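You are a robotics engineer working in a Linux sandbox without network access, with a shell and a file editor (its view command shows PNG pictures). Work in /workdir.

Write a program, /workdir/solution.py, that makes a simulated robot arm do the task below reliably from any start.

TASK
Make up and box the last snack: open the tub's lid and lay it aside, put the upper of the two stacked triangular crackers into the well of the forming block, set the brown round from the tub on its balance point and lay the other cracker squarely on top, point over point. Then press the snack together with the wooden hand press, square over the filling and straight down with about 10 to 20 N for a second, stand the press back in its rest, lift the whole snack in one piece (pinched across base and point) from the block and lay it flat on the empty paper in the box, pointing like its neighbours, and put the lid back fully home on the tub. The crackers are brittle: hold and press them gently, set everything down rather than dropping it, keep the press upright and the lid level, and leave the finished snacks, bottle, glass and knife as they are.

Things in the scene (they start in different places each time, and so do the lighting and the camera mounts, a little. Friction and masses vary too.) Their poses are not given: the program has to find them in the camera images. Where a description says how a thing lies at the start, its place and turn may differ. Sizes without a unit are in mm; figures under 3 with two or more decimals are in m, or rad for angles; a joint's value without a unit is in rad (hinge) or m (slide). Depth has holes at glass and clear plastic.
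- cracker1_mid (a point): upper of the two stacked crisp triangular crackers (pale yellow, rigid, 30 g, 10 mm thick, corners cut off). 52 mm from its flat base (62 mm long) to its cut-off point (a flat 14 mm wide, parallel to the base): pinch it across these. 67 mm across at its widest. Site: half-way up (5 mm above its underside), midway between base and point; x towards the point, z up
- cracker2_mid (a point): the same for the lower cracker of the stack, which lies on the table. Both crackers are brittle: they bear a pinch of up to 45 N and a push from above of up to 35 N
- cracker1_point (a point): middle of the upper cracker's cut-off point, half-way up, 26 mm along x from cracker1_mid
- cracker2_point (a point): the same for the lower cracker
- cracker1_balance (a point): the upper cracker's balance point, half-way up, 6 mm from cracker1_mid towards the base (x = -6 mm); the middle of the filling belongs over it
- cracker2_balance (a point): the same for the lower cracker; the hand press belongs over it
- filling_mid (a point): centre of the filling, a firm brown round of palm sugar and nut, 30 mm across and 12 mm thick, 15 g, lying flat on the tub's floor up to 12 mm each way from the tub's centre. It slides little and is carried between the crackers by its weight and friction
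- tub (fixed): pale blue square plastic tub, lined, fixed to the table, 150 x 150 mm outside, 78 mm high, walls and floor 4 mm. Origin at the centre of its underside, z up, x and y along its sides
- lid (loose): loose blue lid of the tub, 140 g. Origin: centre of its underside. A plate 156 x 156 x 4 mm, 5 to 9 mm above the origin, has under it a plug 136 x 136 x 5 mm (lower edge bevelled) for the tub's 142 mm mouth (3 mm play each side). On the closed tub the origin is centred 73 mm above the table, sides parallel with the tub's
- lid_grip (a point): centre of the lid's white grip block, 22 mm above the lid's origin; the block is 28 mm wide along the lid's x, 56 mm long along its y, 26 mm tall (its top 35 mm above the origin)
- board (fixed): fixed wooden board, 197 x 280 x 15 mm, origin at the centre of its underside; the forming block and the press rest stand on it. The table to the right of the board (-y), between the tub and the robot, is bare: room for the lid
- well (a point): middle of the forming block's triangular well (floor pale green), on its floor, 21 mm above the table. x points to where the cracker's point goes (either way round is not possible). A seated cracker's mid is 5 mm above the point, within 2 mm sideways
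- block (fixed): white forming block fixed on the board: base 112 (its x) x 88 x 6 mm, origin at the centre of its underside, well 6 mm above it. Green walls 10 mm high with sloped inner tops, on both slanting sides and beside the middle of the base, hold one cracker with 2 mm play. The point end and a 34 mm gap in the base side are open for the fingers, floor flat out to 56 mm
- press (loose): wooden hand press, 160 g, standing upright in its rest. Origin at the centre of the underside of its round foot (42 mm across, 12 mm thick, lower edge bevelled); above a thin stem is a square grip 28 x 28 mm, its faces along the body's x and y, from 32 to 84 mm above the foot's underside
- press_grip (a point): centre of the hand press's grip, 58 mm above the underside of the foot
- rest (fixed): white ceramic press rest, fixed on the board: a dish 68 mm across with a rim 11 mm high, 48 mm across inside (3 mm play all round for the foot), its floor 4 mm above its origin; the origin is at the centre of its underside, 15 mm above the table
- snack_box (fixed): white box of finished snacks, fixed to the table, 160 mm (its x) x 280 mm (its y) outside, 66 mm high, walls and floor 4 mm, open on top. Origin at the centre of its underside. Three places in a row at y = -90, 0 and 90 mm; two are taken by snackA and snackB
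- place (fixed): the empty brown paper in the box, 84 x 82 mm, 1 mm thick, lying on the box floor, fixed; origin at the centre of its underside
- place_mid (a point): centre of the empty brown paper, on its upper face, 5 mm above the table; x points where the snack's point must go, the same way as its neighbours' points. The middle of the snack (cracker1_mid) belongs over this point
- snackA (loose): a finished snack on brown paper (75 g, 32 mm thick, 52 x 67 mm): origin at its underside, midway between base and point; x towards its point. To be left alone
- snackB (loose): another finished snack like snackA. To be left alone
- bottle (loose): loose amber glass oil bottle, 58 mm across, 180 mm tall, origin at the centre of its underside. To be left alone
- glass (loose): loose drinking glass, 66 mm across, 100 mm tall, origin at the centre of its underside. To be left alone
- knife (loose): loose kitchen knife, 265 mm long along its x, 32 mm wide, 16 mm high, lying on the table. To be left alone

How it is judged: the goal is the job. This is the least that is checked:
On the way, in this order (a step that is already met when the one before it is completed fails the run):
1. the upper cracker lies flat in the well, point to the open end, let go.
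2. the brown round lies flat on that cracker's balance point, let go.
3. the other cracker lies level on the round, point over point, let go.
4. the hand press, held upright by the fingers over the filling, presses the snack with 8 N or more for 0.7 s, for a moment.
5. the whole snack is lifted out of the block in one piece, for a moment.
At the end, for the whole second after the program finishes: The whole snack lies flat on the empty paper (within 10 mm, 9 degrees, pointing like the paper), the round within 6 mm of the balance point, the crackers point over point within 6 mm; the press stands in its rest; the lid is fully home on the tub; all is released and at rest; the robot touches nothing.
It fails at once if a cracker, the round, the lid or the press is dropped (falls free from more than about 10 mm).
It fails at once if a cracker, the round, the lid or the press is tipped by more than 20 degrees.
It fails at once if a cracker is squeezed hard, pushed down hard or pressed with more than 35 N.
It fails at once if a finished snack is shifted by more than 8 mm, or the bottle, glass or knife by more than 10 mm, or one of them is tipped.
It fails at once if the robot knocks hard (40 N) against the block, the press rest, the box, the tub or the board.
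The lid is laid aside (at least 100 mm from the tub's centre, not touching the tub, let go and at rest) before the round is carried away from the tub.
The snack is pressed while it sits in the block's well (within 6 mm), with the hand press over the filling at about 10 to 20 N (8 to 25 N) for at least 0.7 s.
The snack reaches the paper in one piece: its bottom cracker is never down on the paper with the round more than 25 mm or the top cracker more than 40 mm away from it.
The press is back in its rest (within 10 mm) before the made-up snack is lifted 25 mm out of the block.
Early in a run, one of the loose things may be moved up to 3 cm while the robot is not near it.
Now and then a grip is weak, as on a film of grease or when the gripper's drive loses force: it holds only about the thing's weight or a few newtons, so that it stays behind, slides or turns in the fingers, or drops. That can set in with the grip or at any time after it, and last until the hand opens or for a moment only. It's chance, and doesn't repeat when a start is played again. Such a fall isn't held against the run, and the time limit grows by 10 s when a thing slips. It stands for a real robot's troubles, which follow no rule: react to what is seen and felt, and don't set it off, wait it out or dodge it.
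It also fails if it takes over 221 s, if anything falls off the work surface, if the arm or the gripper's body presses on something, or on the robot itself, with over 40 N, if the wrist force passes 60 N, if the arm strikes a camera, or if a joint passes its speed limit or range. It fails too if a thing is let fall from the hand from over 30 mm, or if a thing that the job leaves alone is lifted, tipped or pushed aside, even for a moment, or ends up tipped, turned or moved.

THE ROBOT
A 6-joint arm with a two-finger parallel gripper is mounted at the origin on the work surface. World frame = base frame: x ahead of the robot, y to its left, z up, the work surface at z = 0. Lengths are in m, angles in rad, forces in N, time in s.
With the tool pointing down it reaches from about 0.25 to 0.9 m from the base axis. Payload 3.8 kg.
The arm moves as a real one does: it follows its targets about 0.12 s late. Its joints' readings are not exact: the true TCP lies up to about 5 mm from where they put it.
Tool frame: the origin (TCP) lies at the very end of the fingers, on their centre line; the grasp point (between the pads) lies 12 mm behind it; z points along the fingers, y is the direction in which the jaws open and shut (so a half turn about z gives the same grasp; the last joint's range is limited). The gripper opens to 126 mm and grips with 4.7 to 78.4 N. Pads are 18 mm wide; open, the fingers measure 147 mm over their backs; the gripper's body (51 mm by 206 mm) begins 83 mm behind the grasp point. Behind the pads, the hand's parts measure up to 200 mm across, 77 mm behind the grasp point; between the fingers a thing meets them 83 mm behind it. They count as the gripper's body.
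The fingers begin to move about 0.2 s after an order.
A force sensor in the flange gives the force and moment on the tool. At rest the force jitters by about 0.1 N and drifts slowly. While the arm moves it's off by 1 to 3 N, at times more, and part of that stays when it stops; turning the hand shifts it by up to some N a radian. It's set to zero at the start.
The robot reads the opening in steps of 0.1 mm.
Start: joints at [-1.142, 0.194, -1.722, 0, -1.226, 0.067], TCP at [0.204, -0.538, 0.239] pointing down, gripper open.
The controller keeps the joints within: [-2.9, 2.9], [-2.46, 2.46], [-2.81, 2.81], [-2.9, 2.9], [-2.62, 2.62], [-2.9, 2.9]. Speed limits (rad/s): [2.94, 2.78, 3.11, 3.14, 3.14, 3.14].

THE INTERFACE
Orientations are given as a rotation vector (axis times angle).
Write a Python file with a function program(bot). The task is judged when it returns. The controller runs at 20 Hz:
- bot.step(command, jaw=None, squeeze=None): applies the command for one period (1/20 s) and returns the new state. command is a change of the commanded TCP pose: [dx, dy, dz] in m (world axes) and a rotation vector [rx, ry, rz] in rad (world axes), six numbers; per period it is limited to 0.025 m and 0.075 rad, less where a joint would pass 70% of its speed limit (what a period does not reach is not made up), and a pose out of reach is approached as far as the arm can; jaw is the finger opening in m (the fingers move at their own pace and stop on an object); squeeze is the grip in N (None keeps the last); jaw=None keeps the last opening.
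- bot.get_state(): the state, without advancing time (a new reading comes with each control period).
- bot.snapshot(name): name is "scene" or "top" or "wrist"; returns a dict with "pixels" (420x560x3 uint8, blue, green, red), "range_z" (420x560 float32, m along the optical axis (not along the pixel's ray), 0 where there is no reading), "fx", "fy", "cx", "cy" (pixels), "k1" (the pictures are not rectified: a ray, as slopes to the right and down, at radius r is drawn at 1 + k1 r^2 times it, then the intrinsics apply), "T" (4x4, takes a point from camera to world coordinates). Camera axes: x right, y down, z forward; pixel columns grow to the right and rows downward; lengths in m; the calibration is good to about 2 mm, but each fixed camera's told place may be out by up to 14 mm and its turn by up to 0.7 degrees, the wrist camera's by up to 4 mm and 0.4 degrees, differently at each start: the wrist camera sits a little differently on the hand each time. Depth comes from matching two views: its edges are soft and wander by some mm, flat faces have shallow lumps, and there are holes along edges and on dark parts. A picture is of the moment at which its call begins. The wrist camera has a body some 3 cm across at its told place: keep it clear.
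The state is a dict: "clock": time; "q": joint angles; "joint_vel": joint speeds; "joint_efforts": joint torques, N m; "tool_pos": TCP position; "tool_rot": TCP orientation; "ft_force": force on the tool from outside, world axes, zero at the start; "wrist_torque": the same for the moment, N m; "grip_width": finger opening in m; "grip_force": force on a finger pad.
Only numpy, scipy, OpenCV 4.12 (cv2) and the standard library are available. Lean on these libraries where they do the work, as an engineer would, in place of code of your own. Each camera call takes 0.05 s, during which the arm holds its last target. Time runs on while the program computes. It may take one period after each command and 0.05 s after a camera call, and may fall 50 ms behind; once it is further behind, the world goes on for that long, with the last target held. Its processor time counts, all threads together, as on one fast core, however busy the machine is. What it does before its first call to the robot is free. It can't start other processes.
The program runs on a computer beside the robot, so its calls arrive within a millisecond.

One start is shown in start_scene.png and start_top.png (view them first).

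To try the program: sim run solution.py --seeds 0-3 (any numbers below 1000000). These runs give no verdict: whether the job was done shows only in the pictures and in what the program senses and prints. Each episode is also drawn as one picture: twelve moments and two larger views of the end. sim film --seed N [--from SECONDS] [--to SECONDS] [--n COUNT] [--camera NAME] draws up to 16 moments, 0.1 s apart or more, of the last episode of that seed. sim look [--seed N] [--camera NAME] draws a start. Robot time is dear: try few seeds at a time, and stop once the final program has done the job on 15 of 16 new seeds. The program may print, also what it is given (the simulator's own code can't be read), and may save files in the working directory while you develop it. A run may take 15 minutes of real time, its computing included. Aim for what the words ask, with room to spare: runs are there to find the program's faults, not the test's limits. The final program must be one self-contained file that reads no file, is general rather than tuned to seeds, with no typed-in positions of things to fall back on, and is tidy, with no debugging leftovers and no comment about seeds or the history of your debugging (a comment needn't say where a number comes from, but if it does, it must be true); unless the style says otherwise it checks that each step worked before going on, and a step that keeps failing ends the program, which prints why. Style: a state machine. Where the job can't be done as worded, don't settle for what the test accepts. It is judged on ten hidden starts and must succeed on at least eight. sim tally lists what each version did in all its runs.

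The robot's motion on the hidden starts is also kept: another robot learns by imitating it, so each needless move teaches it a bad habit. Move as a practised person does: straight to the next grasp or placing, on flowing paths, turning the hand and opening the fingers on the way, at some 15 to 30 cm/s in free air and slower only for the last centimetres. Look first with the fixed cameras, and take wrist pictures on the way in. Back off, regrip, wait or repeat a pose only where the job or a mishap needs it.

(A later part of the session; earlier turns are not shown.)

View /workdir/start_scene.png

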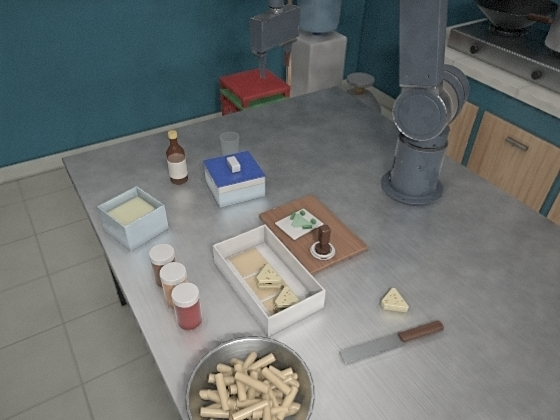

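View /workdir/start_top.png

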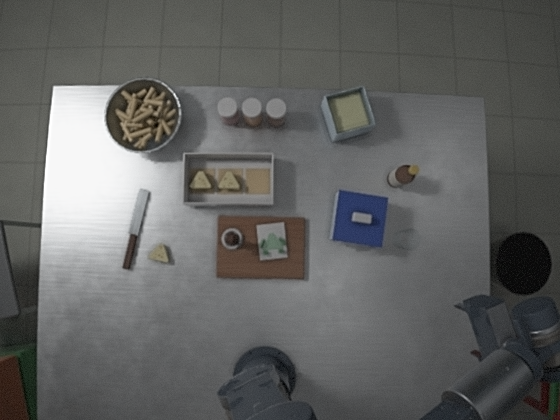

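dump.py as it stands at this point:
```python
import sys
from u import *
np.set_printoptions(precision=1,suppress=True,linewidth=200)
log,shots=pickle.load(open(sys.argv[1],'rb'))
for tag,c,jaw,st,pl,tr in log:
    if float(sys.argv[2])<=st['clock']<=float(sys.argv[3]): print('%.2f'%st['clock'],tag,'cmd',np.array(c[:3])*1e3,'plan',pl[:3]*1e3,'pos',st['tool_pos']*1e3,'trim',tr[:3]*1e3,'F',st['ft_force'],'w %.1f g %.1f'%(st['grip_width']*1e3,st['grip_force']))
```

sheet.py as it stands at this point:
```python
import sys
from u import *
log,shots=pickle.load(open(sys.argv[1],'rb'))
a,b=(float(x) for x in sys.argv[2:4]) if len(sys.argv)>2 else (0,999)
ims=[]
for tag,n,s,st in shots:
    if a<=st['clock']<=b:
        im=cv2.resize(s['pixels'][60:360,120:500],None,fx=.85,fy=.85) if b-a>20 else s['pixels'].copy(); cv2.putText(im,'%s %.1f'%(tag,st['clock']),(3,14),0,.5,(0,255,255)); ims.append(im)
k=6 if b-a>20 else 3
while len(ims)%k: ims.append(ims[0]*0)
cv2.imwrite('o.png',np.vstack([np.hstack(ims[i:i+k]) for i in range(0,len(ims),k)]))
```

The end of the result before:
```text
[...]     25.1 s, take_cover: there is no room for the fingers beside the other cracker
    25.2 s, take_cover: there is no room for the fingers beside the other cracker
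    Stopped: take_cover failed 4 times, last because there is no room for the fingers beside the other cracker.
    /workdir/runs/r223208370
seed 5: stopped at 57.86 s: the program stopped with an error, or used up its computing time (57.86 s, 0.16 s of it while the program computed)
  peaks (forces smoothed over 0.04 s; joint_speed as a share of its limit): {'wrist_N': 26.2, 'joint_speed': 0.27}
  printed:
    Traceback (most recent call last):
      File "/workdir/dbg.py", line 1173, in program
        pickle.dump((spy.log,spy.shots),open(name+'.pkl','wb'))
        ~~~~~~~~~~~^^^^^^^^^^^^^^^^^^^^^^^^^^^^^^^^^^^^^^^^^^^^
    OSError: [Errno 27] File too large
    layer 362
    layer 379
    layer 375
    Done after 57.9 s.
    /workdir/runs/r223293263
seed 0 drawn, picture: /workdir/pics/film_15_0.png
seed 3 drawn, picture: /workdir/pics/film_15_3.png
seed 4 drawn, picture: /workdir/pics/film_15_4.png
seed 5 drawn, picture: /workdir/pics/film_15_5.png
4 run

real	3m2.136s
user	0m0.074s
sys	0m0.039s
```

```bash
cd /workdir; ls -la runs; cat runs/r223171981.txt runs/r223208370.txt runs/r223310021.txt runs/r223293263.txt; python3 dump.py runs/r223171981.pkl 3.4 5.3;  python3 sheet.py runs/r223208370.pkl 20 26
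```

View /workdir/o.png

View /workdir/pics/film_15_3.png

```text
total 178180
drwxr-xr-x 2 agent agent     4096 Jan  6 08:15 .
drwxr-xr-x 5 agent agent     4096 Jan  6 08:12 ..
-rw-r--r-- 1 agent agent  8307389 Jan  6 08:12 r223171981.pkl
-rw-r--r-- 1 agent agent      426 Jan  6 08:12 r223171981.txt
-rw-r--r-- 1 agent agent 39891148 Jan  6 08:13 r223208370.pkl
-rw-r--r-- 1 agent agent     3252 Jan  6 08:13 r223208370.txt
-rw-r--r-- 1 agent agent 67108864 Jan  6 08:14 r223293263.pkl
-rw-r--r-- 1 agent agent     6028 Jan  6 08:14 r223293263.txt
-rw-r--r-- 1 agent agent 67108864 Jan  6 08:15 r223310021.pkl
-rw-r--r-- 1 agent agent     6541 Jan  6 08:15 r223310021.txt
0.0 == survey
0.2 == take_lid
2.30   find lid (585.8 -229.4 80.2 176.2) d(-4.3 -2.8 -1.3 -0.1) tilt 0.002 fit 0.47
3.65   find lid (585.5 -228.8 80.2 176.1) d(-0.2 0.6 -0.0 -0.1) tilt 0.002 fit 0.30
3.95   await_grip w 27.8 F 30.0 hold(-0.8 0.0 -4.1 270.0) err (-0.4 -0.2 0.1 -0.0)
4.35   find lid (582.8 -228.3 80.2 176.2) d(0.6 -0.5 -11.1 0.1) tilt 0.002 fit 0.28
5.05   touch_down dz 10.7 push 8.7 err (-0.6 -0.2 5.8 -0.0)
0.0 == survey
0.3 == take_lid
2.42   find lid (623.9 -235.4 80.2 172.1) d(5.9 -2.3 -1.5 0.9) tilt 0.000 fit 0.40
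3.82   find lid (623.9 -236.2 80.2 172.1) d(-0.0 -0.8 -0.0 0.0) tilt 0.001 fit 0.32
4.12   await_grip w 27.8 F 30.0 hold(1.2 0.0 -3.6 270.0) err (-0.3 0.5 -0.4 0.0)
4.52   find lid (620.8 -235.1 92.4 172.3) d(0.6 -0.1 -0.0 0.2) tilt 0.007 fit 0.34
4.5 == park_lid
5.97   find lid (368.9 -239.5 73.6 171.1) d(0.0 0.0 0.0 -0.0) tilt 0.009 fit 0.30
6.57   find lid (364.9 -238.9 21.6 171.0) d(0.2 0.6 0.0 -0.1) tilt 0.003 fit 0.20
7.52   touch_down dz -1.2 push 10.2 err (-0.5 0.0 0.8 -0.0)
7.82   find lid (363.8 -239.2 7.8 171.1) d(0.0 0.1 0.0 -0.0) tilt 0.002 fit 0.27
7.82   check_placed (0.5 -0.0 -1.2 -0.0)
7.8 == take_bottom
10.67   find upper cracker (453.9 364.8 18.5 370.2) d(-3.7 -0.9 -0.7 0.3) tilt 0.004 fit 0.38
11.62   find upper cracker (453.7 364.7 18.5 370.5) d(-0.2 -0.0 -0.0 0.3) tilt 0.003 fit 0.37
11.92   await_grip w 51.9 F 11.0 hold(0.2 0.0 8.0 450.6) err (-0.5 -0.1 -0.5 0.0)
12.32   find upper cracker (457.2 365.9 33.8 370.1) d(0.5 1.1 0.9 -0.4) tilt 0.001 fit 0.25
12.3 == seat_bottom
13.72   find upper cracker (419.0 109.0 85.0 351.4) d(0.1 0.1 0.1 1.1) tilt 0.014 fit 0.32
13.72   sight forming block(412.9 93.8 19.9 350.9) d(-1.8 -2.9 -1.1 1.5)
14.37   find upper cracker (413.5 95.8 47.5 350.0) d(-0.3 -0.5 -0.0 -0.6) tilt 0.005 fit 0.31
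14.37   sight forming block(412.3 93.6 20.0 351.0) d(-0.5 -0.2 0.1 0.1)
15.62   touch_down dz -0.1 push 8.0 err (0.6 0.0 1.3 0.0)
15.92   find upper cracker (412.9 94.2 29.9 350.6) d(-0.0 0.6 -0.0 -0.5) tilt 0.003 fit 0.30
15.92   check_placed (0.4 0.8 -0.1 -0.5)
15.9 == take_round
17.87   find round (623.9 -237.2 14.1 0.0) d(0.1 -1.0 -0.0 0.0) tilt 0.009 fit 0.29
19.22   find round (623.7 -238.1 14.1 0.0) d(-0.2 -0.9 -0.0 0.0) tilt 0.019 fit 0.74
19.52   await_grip w 29.5 F 10.0 hold(1.7 0.0 9.7 99.7) err (0.0 -0.2 -0.2 -0.0)
19.92   find round (624.5 -237.2 29.0 -0.0) d(1.4 0.6 0.1 0.0) tilt 0.020 fit 0.34
19.9 == set_round
22.07   find round (417.9 80.6 96.2 -0.0) d(-0.3 -1.2 -0.0 0.0) tilt 0.027 fit 0.48
22.67   find round (404.3 95.6 53.1 0.0) d(-1.6 1.6 0.0 0.0) tilt 0.020 fit 0.36
23.22   touch_down dz -0.2 push 9.4 err (-2.3 0.5 -0.2 0.1)
23.52   find round (406.2 96.4 41.7 0.1) d(1.6 0.7 0.1 0.0) tilt 0.013 fit 0.39
23.52   check_placed (-0.9 1.0 -0.1 -350.4)
23.5 == take_cover
25.02   find other cracker (452.7 363.0 8.5 369.6) d(-1.0 -1.7 0.1 -0.9) tilt 0.003 fit 0.41
!!! 25.0 s, take_cover: there is no room for the fingers beside the other cracker
25.0 == take_cover
25.07   find other cracker (452.7 362.9 8.5 369.4) d(-0.0 -0.1 -0.0 -0.2) tilt 0.005 fit 0.38
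!!! 25.1 s, take_cover: there is no room for the fingers beside the other cracker
25.1 == take_cover
25.12   find other cracker (452.7 362.9 8.5 369.2) d(0.0 0.0 -0.0 -0.2) tilt 0.005 fit 0.36
!!! 25.1 s, take_cover: there is no room for the fingers beside the other cracker
25.1 == take_cover
25.17   find other cracker (452.6 362.9 8.5 369.4) d(-0.1 0.0 -0.0 0.2) tilt 0.004 fit 0.37
!!! 25.2 s, take_cover: there is no room for the fingers beside the other cracker
!!! Stopped: take_cover failed 4 times, last because there is no room for the fingers beside the other cracker.
0.0 == survey
0.2 == take_lid
1.98   find lid (529.2 -327.8 79.8 3.8) d(-8.8 -3.5 -2.1 1.0) tilt 0.003 fit 0.41
2.23   find lid (529.2 -328.2 79.7 3.8) d(0.0 -0.4 -0.1 0.0) tilt 0.003 fit 0.43
3.38   find lid (528.8 -327.4 79.8 3.9) d(-0.4 0.8 0.0 0.1) tilt 0.003 fit 0.28
3.68   await_grip w 27.8 F 30.0 hold(-0.8 0.0 -3.5 90.2) err (-0.7 -0.3 -0.4 -0.0)
4.08   find lid (525.3 -325.5 92.1 3.9) d(0.6 -0.1 -0.0 0.0) tilt 0.006 fit 0.28
4.1 == park_lid
5.63   find lid (320.9 -253.3 222.0 2.9) d(0.2 -0.5 0.0 -0.2) tilt 0.009 fit 0.22
7.28   find lid (306.6 -250.9 16.1 2.6) d(-0.0 1.0 -4.6 0.1) tilt 0.009 fit 0.24
7.78   touch_down dz -1.7 push 16.5 err (-0.4 0.6 0.7 0.0)
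8.08   find lid (305.5 -250.1 7.4 2.8) d(-0.1 0.1 0.1 -0.0) tilt 0.004 fit 0.29
8.08   check_placed (-0.5 0.7 -1.6 0.0)
8.1 == take_bottom
11.03   find upper cracker (420.8 328.5 18.1 332.9) d(-3.5 3.0 -1.4 2.3) tilt 0.005 fit 0.41
12.18   find upper cracker (420.9 328.9 18.1 333.5) d(0.1 0.4 0.0 0.5) tilt 0.004 fit 0.35
12.48   await_grip w 51.9 F 11.0 hold(0.1 0.0 7.7 270.5) err (-0.2 0.5 -0.2 0.1)
12.88   find upper cracker (420.9 329.7 33.7 333.4) d(0.9 1.2 0.8 -0.0) tilt 0.006 fit 0.23
12.9 == seat_bottom
14.68   find upper cracker (425.4 -35.7 102.2 346.8) d(-1.2 -1.4 0.0 -0.6) tilt 0.006 fit 0.33
14.68   sight forming block(419.1 -37.2 19.5 349.5) d(-3.3 0.7 -1.5 1.5)
15.33   find upper cracker (422.5 -38.4 48.0 348.0) d(1.2 1.4 -0.0 0.7) tilt 0.003 fit 0.28
15.33   sight forming block(419.2 -37.1 19.5 349.5) d(0.1 0.2 -0.0 0.0)
16.78   touch_down dz -1.4 push 18.3 err (-0.2 0.0 1.1 0.0)
17.08   find upper cracker (418.2 -37.9 29.4 349.8) d(-0.8 -0.8 1.3 0.3) tilt 0.006 fit 0.34
17.08   check_placed (-0.8 -1.0 -0.1 0.3)
17.1 == take_round
18.73   find round (530.1 -330.0 13.8 0.0) d(1.2 -2.6 -0.0 0.0) tilt 0.019 fit 0.27
20.08   find round (530.3 -328.8 13.6 0.0) d(0.3 1.2 -0.1 0.0) tilt 0.015 fit 0.33
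20.38   await_grip w 29.5 F 10.0 hold(-0.5 0.0 8.9 -78.9) err (1.1 -0.8 0.4 -0.0)
20.78   find round (526.5 -327.5 28.8 -0.0) d(-0.7 -0.3 0.3 0.0) tilt 0.023 fit 0.26
20.8 == set_round
22.63   find round (420.4 -52.5 95.1 0.1) d(0.2 -0.3 0.0 0.0) tilt 0.009 fit 0.37
23.23   find round (412.0 -36.6 52.6 0.0) d(0.3 0.3 -0.0 0.0) tilt 0.021 fit 0.27
24.48   touch_down dz -2.5 push 8.7 err (0.3 0.2 1.0 0.0)
24.78   find round (414.7 -36.7 41.1 0.0) d(2.2 -0.1 2.3 0.0) tilt 0.011 fit 0.29
24.78   check_placed (2.4 0.5 -0.2 -349.8)
24.8 == take_cover
26.68   find other cracker (418.9 328.4 8.1 333.5) d(-1.9 -0.5 -0.0 0.0) tilt 0.004 fit 0.36
27.63   find other cracker (419.1 328.3 8.1 333.6) d(0.1 -0.0 0.0 0.2) tilt 0.003 fit 0.31
27.93   await_grip w 51.9 F 11.0 hold(-1.8 0.0 7.7 270.2) err (0.2 0.4 -0.2 -0.0)
28.33   find other cracker (420.8 329.0 23.6 334.0) d(1.6 2.3 0.8 0.4) tilt 0.006 fit 0.28
28.3 == lay_cover
30.03   find other cracker (420.9 -22.5 113.6 348.3) d(-1.9 -1.5 -0.0 -1.0) tilt 0.009 fit 0.42
30.63   find other cracker (418.3 -38.4 62.7 350.7) d(1.7 1.1 0.0 1.9) tilt 0.001 fit 0.24
31.38   touch_down dz 0.1 push 10.7 err (-0.1 -0.5 1.1 -0.1)
31.68   find other cracker (418.0 -38.3 51.3 350.1) d(-0.1 0.1 0.0 0.4) tilt 0.007 fit 0.34
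31.68   check_placed (-0.2 -0.4 0.2 0.3)
31.7 == take_press
32.78   find press (446.8 81.6 100.6 62.0) d(-1.6 3.7 0.2 16.0) tilt 0.013 fit 0.37
33.33   find press (446.7 82.1 100.6 60.8) d(-0.1 0.5 0.1 -1.2) tilt 0.036 fit 0.50
34.48   find press (446.6 82.1 100.6 61.9) d(-0.1 0.0 -0.1 1.1) tilt 0.027 fit 0.30
34.78   await_grip w 27.8 F 44.7 hold(1.0 0.0 37.3 -0.1) err (-1.0 -0.2 -0.3 -0.0)
35.18   find press (443.1 83.5 115.2 64.1) d(-1.9 1.5 0.2 2.2) tilt 0.036 fit 0.29
35.2 == press_snack
36.03   find press (419.9 -23.4 184.3 61.9) d(0.1 -0.4 -0.0 -2.2) tilt 0.037 fit 0.30
36.63   find press (411.6 -37.6 146.3 61.8) d(0.2 0.1 0.0 -0.1) tilt 0.034 fit 0.31
37.48   touch_down dz -0.7 push 8.2 err (-0.3 -0.4 0.8 -0.1)
38.98   find press (408.2 -38.0 145.5 61.7) d(1.1 -0.4 0.0 0.0) tilt 0.045 fit 0.28
39.0 == stand_press
39.78   find press (443.9 61.5 159.2 62.9) d(2.4 -1.7 -0.0 1.0) tilt 0.029 fit 0.44
40.38   find press (447.7 82.9 119.7 62.1) d(-3.6 1.9 -0.0 -0.6) tilt 0.033 fit 0.30
41.53   touch_down dz 0.2 push 15.7 err (1.1 0.8 2.0 0.1)
41.83   find press (449.0 82.1 100.6 63.3) d(1.2 -0.9 -0.1 1.0) tilt 0.026 fit 0.32
41.83   check_placed (1.1 -2.1 0.1 1.4)
41.8 == take_snack
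42.98   find snack (417.5 -39.1 51.4 348.8) d(-0.5 -0.8 0.1 -1.3) tilt 0.006 fit 0.35
44.23   find snack (417.3 -38.6 51.3 348.1) d(-0.2 0.5 -0.1 -0.6) tilt 0.008 fit 0.31
44.53   await_grip w 51.7 F 16.0 hold(-0.2 0.0 29.4 268.1) err (-0.3 -0.2 0.0 0.0)
44.93   find snack (414.1 -38.6 65.9 350.5) d(-0.1 0.1 0.1 2.3) tilt 0.015 fit 0.23
!!! layer 293
44.9 == box_snack
46.53   find snack (653.6 157.1 114.8 368.6) d(0.5 0.6 -0.1 1.8) tilt 0.009 fit 0.26
!!! layer 339
!!! 46.5 s, box_snack: the empty paper is not to be seen
46.5 == box_snack
46.58   find snack (657.4 160.7 109.5 368.3) d(-0.1 -0.0 -0.0 -0.6) tilt 0.011 fit 0.31
!!! layer 303
!!! 46.6 s, box_snack: the empty paper is not to be seen
46.6 == box_snack
46.63   find snack (659.8 162.7 106.0 368.1) d(-0.1 -0.4 0.0 -0.5) tilt 0.008 fit 0.31
!!! layer 306
46.63   sight empty paper(679.0 175.5 2.6 361.0) d(17.2 7.7 -2.4 -6.8)
47.63   find snack (661.6 168.9 99.8 364.7) d(-0.7 -0.4 0.0 -1.3) tilt 0.010 fit 0.29
!!! layer 308
47.63   sight empty paper(679.1 179.0 2.6 360.9) d(0.1 3.5 0.0 -0.1)
48.53   find snack (679.0 175.3 43.5 360.3) d(0.3 0.5 -0.1 0.7) tilt 0.007 fit 0.25
!!! layer 288
48.53   sight empty paper(679.5 179.0 2.7 361.2) d(0.4 0.0 0.1 0.3)
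49.03   touch_down dz -0.3 push 15.6 err (-2.7 -0.8 -0.5 -0.1)
49.33   find snack (677.9 178.6 34.6 360.9) d(1.1 0.4 0.2 -0.2) tilt 0.007 fit 0.19
49.33   check_placed (-1.6 -0.3 -0.1 -0.3)
49.3 == fetch_lid
52.08   find lid (304.1 -251.4 7.5 2.9) d(-1.4 -1.4 0.1 0.1) tilt 0.009 fit 0.42
53.23   find lid (304.3 -251.0 7.4 3.0) d(0.1 0.4 -0.0 0.1) tilt 0.009 fit 0.31
53.53   await_grip w 27.8 F 30.0 hold(-0.8 0.0 -4.2 -89.8) err (-0.0 -0.1 0.1 -0.0)
53.93   find lid (301.0 -248.2 21.8 3.0) d(-0.7 0.2 -0.1 -0.0) tilt 0.012 fit 0.23
53.9 == close_tub
56.33   find lid (526.8 -329.1 160.9 3.6) d(-0.0 0.3 -0.1 -0.1) tilt 0.009 fit 0.28
57.13   find lid (528.2 -326.4 92.5 3.9) d(0.0 0.0 0.0 0.0) tilt 0.010 fit 0.32
57.93   touch_down dz -0.0 push 5.8 err (-0.2 0.8 0.5 0.1)
58.23   find lid (528.7 -326.9 79.8 4.0) d(0.0 -0.3 0.0 0.1) tilt 0.009 fit 0.26
58.23   check_placed (-0.1 0.5 -0.0 0.1)
58.2 == withdraw
!!! Done after 59.1 s.
0.0 == survey
0.3 == take_lid
2.31   find lid (579.7 -249.7 80.0 170.0) d(1.0 -1.7 -1.5 0.8) tilt 0.002 fit 0.42
3.51   find lid (579.7 -249.7 80.2 170.1) d(0.0 0.1 0.1 0.1) tilt 0.002 fit 0.37
3.81   await_grip w 27.9 F 29.8 hold(1.8 0.0 -3.1 270.9) err (-0.4 0.5 -0.8 0.0)
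4.21   find lid (574.8 -248.1 93.7 169.8) d(0.5 -0.1 0.0 -0.2) tilt 0.008 fit 0.32
4.2 == park_lid
5.31   find lid (397.3 -249.6 120.3 169.7) d(-0.3 -0.3 0.0 0.3) tilt 0.003 fit 0.29
6.31   find lid (384.1 -250.5 21.6 169.0) d(0.4 0.4 -0.0 -0.5) tilt 0.003 fit 0.27
7.31   touch_down dz -1.3 push 2.1 err (-0.3 0.1 1.0 -0.0)
7.61   find lid (383.2 -250.0 7.7 169.4) d(-0.1 0.1 -0.1 0.2) tilt 0.002 fit 0.28
7.61   check_placed (0.4 -0.1 -1.3 0.2)
7.6 == take_bottom
10.41   find upper cracker (516.2 331.7 18.2 9.2) d(-3.5 -1.1 -1.8 1.8) tilt 0.001 fit 0.42
11.36   find upper cracker (516.2 331.5 18.3 9.0) d(0.0 -0.3 0.1 -0.2) tilt 0.003 fit 0.35
11.66   await_grip w 51.9 F 11.0 hold(1.2 0.0 7.9 91.6) err (0.0 0.3 -0.3 0.0)
12.06   find upper cracker (519.4 332.0 33.4 7.2) d(0.6 0.7 1.0 -1.8) tilt 0.003 fit 0.30
12.1 == seat_bottom
13.36   find upper cracker (436.9 112.5 85.2 -4.5) d(-0.3 -0.7 0.0 0.3) tilt 0.006 fit 0.31
13.36   sight forming block(430.7 97.5 19.8 355.4) d(-0.9 -2.4 -1.2 0.8)
14.01   find upper cracker (430.7 99.1 47.6 -5.8) d(0.2 0.3 -0.0 -0.6) tilt 0.004 fit 0.26
14.01   sight forming block(430.3 97.3 19.8 355.6) d(-0.4 -0.2 0.1 0.1)
15.26   touch_down dz -0.1 push 8.0 err (0.6 0.1 1.4 0.0)
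15.56   find upper cracker (430.8 97.5 29.8 -4.2) d(-0.1 0.2 0.1 0.2) tilt 0.001 fit 0.33
15.56   check_placed (0.5 0.2 -0.1 -359.8)
15.6 == take_round
17.46   find round (585.2 -242.4 13.9 0.0) d(5.5 7.3 -0.3 0.0) tilt 0.008 fit 0.26
17.91   find round (585.0 -242.5 13.9 0.0) d(-0.2 -0.1 -0.0 0.0) tilt 0.008 fit 0.27
19.26   find round (585.5 -242.1 14.1 0.0) d(0.4 0.3 0.2 0.0) tilt 0.009 fit 0.24
19.56   await_grip w 29.5 F 10.0 hold(0.0 0.0 10.1 108.9) err (-1.0 0.7 -0.3 0.0)
19.96   find round (581.3 -241.1 27.6 -0.0) d(-0.0 -0.4 0.0 0.0) tilt 0.007 fit 0.28
20.0 == set_round
22.06   find round (432.7 85.2 93.0 0.1) d(0.6 -1.8 0.1 0.0) tilt 0.016 fit 0.27
22.66   find round (424.8 97.8 52.9 -0.0) d(0.3 2.0 -0.0 0.0) tilt 0.008 fit 0.26
23.41   touch_down dz -0.2 push 7.2 err (-0.5 -0.1 0.8 0.0)
23.71   find round (423.6 98.0 41.5 -0.0) d(-0.7 0.1 -0.0 0.0) tilt 0.011 fit 0.25
23.71   check_placed (-1.1 -0.1 -0.2 4.2)
23.7 == take_cover
25.11   find other cracker (516.5 331.8 8.2 13.2) d(0.3 0.4 -0.1 4.2) tilt 0.001 fit 0.38
26.06   find other cracker (516.6 331.5 8.3 13.0) d(0.1 -0.3 0.1 -0.2) tilt 0.003 fit 0.29
26.36   await_grip w 52.2 F 10.9 hold(-0.6 0.0 7.7 94.0) err (-1.0 -0.7 -0.1 0.0)
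26.76   find other cracker (512.6 329.7 18.7 13.0) d(0.6 0.7 -0.1 0.0) tilt 0.010 fit 0.26
26.8 == lay_cover
28.06   find other cracker (435.8 111.2 97.0 -3.1) d(-0.3 -0.8 0.0 0.1) tilt 0.005 fit 0.38
28.66   find other cracker (429.6 96.9 62.5 -4.4) d(0.2 0.7 0.0 -0.3) tilt 0.001 fit 0.27
29.41   touch_down dz 0.0 push 12.4 err (-0.3 -0.3 1.0 -0.0)
29.71   find other cracker (430.0 96.7 51.7 -4.6) d(-0.5 -0.6 0.2 -0.4) tilt 0.004 fit 0.28
29.71   check_placed (-0.7 -0.9 0.2 -0.4)
29.7 == take_press
30.86   find press (424.0 -72.9 101.0 73.1) d(0.1 -3.5 1.4 9.5) tilt 0.026 fit 0.53
31.31   find press (423.7 -73.3 101.0 74.7) d(-0.3 -0.4 -0.0 1.6) tilt 0.021 fit 0.37
32.46   find press (423.4 -73.7 101.1 76.0) d(-0.3 -0.4 0.1 1.3) tilt 0.024 fit 0.43
32.76   await_grip w 27.9 F 44.5 hold(0.5 0.0 37.6 182.9) err (-1.3 -0.1 -0.5 -0.0)
33.16   find press (421.7 -73.2 116.4 74.8) d(-0.5 0.3 -0.0 -1.2) tilt 0.008 fit 0.22
33.2 == press_snack
34.16   find press (426.4 83.2 188.8 73.7) d(-0.5 -0.4 -0.0 -1.1) tilt 0.026 fit 0.19
34.76   find press (423.8 97.1 147.0 75.9) d(0.1 0.2 0.0 2.3) tilt 0.023 fit 0.21
35.66   touch_down dz -0.7 push 11.5 err (-0.3 0.1 1.0 0.0)
39.91   find press (423.4 96.4 155.1 74.4) d(1.6 -0.3 0.0 -1.5) tilt 0.013 fit 0.20
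39.9 == stand_press
40.91   find press (427.0 -59.0 159.7 75.3) d(-0.9 0.1 -0.0 0.9) tilt 0.023 fit 0.17
41.51   find press (422.0 -73.4 118.3 76.0) d(-0.0 0.1 -0.0 0.7) tilt 0.016 fit 0.27
42.51   touch_down dz -0.1 push 19.9 err (-0.3 -0.0 0.9 -0.0)
42.81   find press (424.2 -74.2 101.1 75.6) d(1.1 -0.4 0.1 -0.5) tilt 0.024 fit 0.36
42.81   check_placed (-0.3 -0.9 0.0 -0.4)
42.8 == take_snack
44.16   find snack (429.8 96.9 51.6 -4.9) d(-0.2 0.2 -0.1 -0.3) tilt 0.002 fit 0.36
45.41   find snack (429.2 96.5 51.8 -3.9) d(-0.6 -0.4 0.2 1.0) tilt 0.000 fit 0.32
45.71   await_grip w 51.7 F 16.0 hold(0.3 0.0 29.6 90.7) err (-0.2 0.1 0.1 0.0)
46.11   find snack (426.2 95.4 65.5 -4.3) d(0.6 0.3 0.0 -0.4) tilt 0.009 fit 0.28
!!! layer 362
46.1 == box_snack
47.36   find snack (663.2 124.0 126.8 -3.4) d(-0.5 -0.1 -0.0 -0.0) tilt 0.016 fit 0.31
!!! layer 379
47.36   sight empty paper(679.9 120.2 3.0 356.3) d(-0.4 -2.1 -2.0 -0.2)
48.21   find snack (679.8 122.3 46.1 -3.2) d(0.4 0.6 -0.0 0.4) tilt 0.002 fit 0.27
!!! layer 375
48.21   sight empty paper(679.2 120.4 3.2 357.9) d(-0.7 0.2 0.2 1.6)
49.01   touch_down dz -0.1 push 9.1 err (-0.7 -0.5 1.2 -0.0)
49.31   find snack (678.6 119.9 35.1 -2.2) d(0.1 -0.0 0.0 -0.1) tilt 0.001 fit 0.41
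49.31   check_placed (-0.6 -0.6 -0.1 -360.1)
49.3 == fetch_lid
51.71   find lid (383.1 -250.8 7.5 169.2) d(-0.0 -0.8 -0.1 -0.2) tilt 0.002 fit 0.39
52.86   find lid (383.2 -250.0 7.7 169.3) d(0.1 0.8 0.2 0.1) tilt 0.002 fit 0.26
53.16   await_grip w 27.8 F 30.0 hold(-0.4 0.0 -4.0 269.9) err (-0.1 -0.4 0.2 0.0)
53.56   find lid (380.0 -248.2 21.7 169.2) d(0.5 -0.2 0.0 -0.1) tilt 0.008 fit 0.24
53.6 == close_tub
55.06   find lid (565.2 -253.3 132.7 170.2) d(-0.2 -0.4 -0.0 0.3) tilt 0.004 fit 0.30
55.66   find lid (583.4 -250.9 98.4 170.3) d(0.1 0.2 -0.0 -0.2) tilt 0.006 fit 0.34
56.66   touch_down dz -0.0 push 4.8 err (0.1 0.0 1.6 0.0)
56.96   find lid (579.8 -249.6 80.2 170.1) d(-0.0 0.0 0.0 -0.0) tilt 0.002 fit 0.30
56.96   check_placed (-0.1 -0.0 0.0 0.0)
57.0 == withdraw
!!! Done after 57.9 s.
3.40 take_lid cmd [-0.1  0.1 -1.3] plan [ 585.8 -229.4   85.3] pos [ 585.8 -229.8   89.3] trim [0.  0.2 0. ] F [ 0.  -1.  -0.7] w 50.1 g 0.0
3.45 take_lid cmd [-0.   0.  -0.7] plan [ 585.8 -229.4   84.6] pos [ 585.4 -229.7   87. ] trim [-0.   0.2  0. ] F [-0.1 -0.7 -0.5] w 50.1 g 0.0
3.50 take_lid cmd [ 0.1 -0.  -0.3] plan [ 585.8 -229.4   84.3] pos [ 585.1 -229.6   85.5] trim [0.1 0.2 0. ] F [ 0.2 -0.8 -0.7] w 50.1 g 0.0
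3.55 take_lid cmd [ 0.1 -0.  -0. ] plan [ 585.8 -229.4   84.2] pos [ 585.  -229.5   84.6] trim [0.2 0.2 0. ] F [-0.1 -0.4 -0.1] w 50.1 g 0.0
3.60 take_lid cmd [ 0.1 -0.   0. ] plan [ 585.8 -229.4   84.2] pos [ 585.2 -229.6   84.4] trim [0.3 0.1 0. ] F [-0.1 -0.4 -0.4] w 50.1 g 0.0
3.65 take_lid cmd [ 0. -0.  0.] plan [ 585.8 -229.4   84.2] pos [ 585.3 -229.6   84.3] trim [0.4 0.1 0. ] F [ 0.  -0.8 -0.5] w 50.1 g 0.0
3.75 take_lid cmd [-0.  0.  0.] plan [ 585.8 -229.4   84.2] pos [ 585.3 -229.6   84.4] trim [0.3 0.1 0. ] F [-0.2 -0.2 -0.5] w 45.1 g 0.0
3.80 take_lid cmd [-0. -0.  0.] plan [ 585.8 -229.4   84.2] pos [ 585.3 -229.6   84.4] trim [0.3 0.1 0. ] F [-0.  -0.7 -0.4] w 36.1 g 0.0
3.85 take_lid cmd [-0. -0.  0.] plan [ 585.8 -229.4   84.2] pos [ 585.3 -229.7   84.4] trim [0.3 0.1 0. ] F [-0.5 -1.  -1.4] w 27.8 g 30.0
3.90 take_lid cmd [-0. -0. -0.] plan [ 585.8 -229.4   84.2] pos [ 585.3 -229.7   84.4] trim [0.3 0.1 0. ] F [ 0.1 -0.6 -0.4] w 27.8 g 30.0
3.95 take_lid cmd [-0. -0.  0.] plan [ 585.8 -229.4   84.2] pos [ 585.4 -229.6   84.4] trim [0.2 0.1 0. ] F [ 0.3 -0.6 -0.8] w 27.8 g 30.0
4.00 take_lid cmd [-0.  -0.   0.3] plan [ 585.8 -229.4   84.5] pos [ 585.3 -229.6   84.3] trim [0.2 0.1 0. ] F [ 0.1 -0.4 -0.6] w 27.8 g 30.0
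4.05 take_lid cmd [-0.  -0.   1.5] plan [ 585.8 -229.4   86. ] pos [ 585.3 -229.6   84.4] trim [0.2 0.1 0. ] F [-0.1 -0.5 -0.6] w 27.9 g 7.4
4.10 take_lid cmd [-0.  -0.   3.3] plan [ 585.8 -229.4   89.3] pos [ 585.3 -229.6   84.4] trim [0.2 0.1 0. ] F [-0.1 -0.3 -0.7] w 27.9 g 4.4
4.15 take_lid cmd [-0.  -0.   4.5] plan [ 585.8 -229.4   93.8] pos [ 585.3 -229.6   84.3] trim [0.2 0.1 0. ] F [ 0.3 -0.5 -0.7] w 27.9 g 4.2
4.20 take_lid cmd [-0.  -0.   4.8] plan [ 585.8 -229.4   98.6] pos [ 585.  -229.5   84.5] trim [0.1 0.1 0. ] F [ 2.2 -1.1 -1.4] w 27.9 g 4.2
4.25 take_lid cmd [-0.  -0.   4.8] plan [ 585.8 -229.4  103.4] pos [ 582.9 -228.9   85.9] trim [0.1 0.1 0. ] F [ 0.3 -0.5 -2.3] w 28.1 g 4.2
4.30 take_lid cmd [-0.  -0.   4.8] plan [ 585.8 -229.4  108.2] pos [ 581.8 -228.5   89.7] trim [0.1 0.  0. ] F [ 1.  -0.4 -1.8] w 28.1 g 4.2
4.35 take_lid cmd [-0.  -0.   4.7] plan [ 585.8 -229.4  112.9] pos [ 582.2 -228.6   95.5] trim [0.1 0.  0. ] F [-0.9 -0.9 -2.1] w 27.9 g 4.2
4.45 take_lid cmd [-0.  -0.   4.5] plan [ 585.8 -229.4  117.4] pos [ 585.1 -229.6  108.4] trim [0.1 0.  0. ] F [ 0.3 -0.9  0.7] w 22.0 g 0.0
4.50 take_lid cmd [0.2 0.  3.2] plan [ 585.8 -229.4  120.6] pos [ 586.2 -229.9  113.1] trim [0.2 0.1 0. ] F [ 0.2 -0.7 -0.3] w 18.0 g 0.0
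4.55 take_lid cmd [-0.2  0.1  1.3] plan [ 585.8 -229.4  121.9] pos [ 586.3 -229.9  116.9] trim [0.  0.2 0. ] F [ 0.2 -0.2 -0.3] w 16.8 g 0.0
4.60 take_lid cmd [-0.1  0.1 -0.8] plan [ 585.8 -229.4  121.1] pos [ 586.2 -229.9  119.8] trim [-0.1  0.3  0. ] F [ 0.3 -0.6  0.2] w 16.2 g 0.0
4.65 take_lid cmd [-0.1  0.  -2.3] plan [ 585.8 -229.4  118.7] pos [ 586.4 -230.   121.6] trim [-0.2  0.3  0. ] F [-0.  -0.   0.1] w 16.1 g 0.0
4.70 take_lid cmd [-0.1  0.  -3. ] plan [ 585.8 -229.4  115.7] pos [ 586.4 -230.   121.9] trim [-0.3  0.3  0. ] F [ 0.1 -0.1 -0.3] w 16.1 g 0.0
4.75 take_lid cmd [-0.1  0.  -3.2] plan [ 585.8 -229.4  112.6] pos [ 586.4 -230.   121.9] trim [-0.4  0.4  0. ] F [ 0.4 -0.5 -0.5] w 16.1 g 0.0
4.80 take_lid cmd [-0.   0.  -3.1] plan [ 585.8 -229.4  109.5] pos [ 586.5 -230.   121.8] trim [-0.4  0.4  0. ] F [-1.1  0.  -1. ] w 16.1 g 0.0
4.85 take_lid cmd [-0.   0.  -2.9] plan [ 585.8 -229.4  106.6] pos [ 588.  -230.5  121. ] trim [-0.4  0.4  0. ] F [ 0.1 -0.1 -0.2] w 15.9 g 0.0
4.90 take_lid cmd [-0.5  0.1 -2.4] plan [ 585.8 -229.4  104.2] pos [ 588.8 -230.7  118.3] trim [-0.9  0.6  0. ] F [ 0.1 -0.5  0. ] w 15.9 g 0.0
4.95 take_lid cmd [-0.4  0.2 -1.8] plan [ 585.8 -229.4  102.4] pos [ 588.2 -230.6  114.3] trim [-1.3  0.7  0. ] F [-0.5 -0.5 -0.2] w 15.9 g 0.0
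5.00 take_lid cmd [-0.1  0.  -1.2] plan [ 585.8 -229.4  101.1] pos [ 586.7 -230.1  109.9] trim [-1.5  0.8  0. ] F [ 0.3 -0.8 -1. ] w 15.9 g 0.0
5.05 take_lid cmd [ 0.3 -0.1 -0.9] plan [ 585.8 -229.4  100.2] pos [ 585.2 -229.6  106. ] trim [-1.2  0.6  0. ] F [0.1 0.6 8.4] w 15.9 g 6.5
5.10 take_lid cmd [ 0.6 -0.2  1. ] plan [ 585.8 -229.4  101.2] pos [ 585.3 -229.6  105.6] trim [-0.5  0.4  0. ] F [-7.1  6.3 68.6] w 15.9 g 34.6
5.15 take_lid cmd [0. 0. 0.] plan [ 585.8 -229.4  101.2] pos [ 585.3 -229.6  105.6] trim [-0.5  0.4  0. ] F [-8.   5.7 62.9] w 16.1 g 31.7
```

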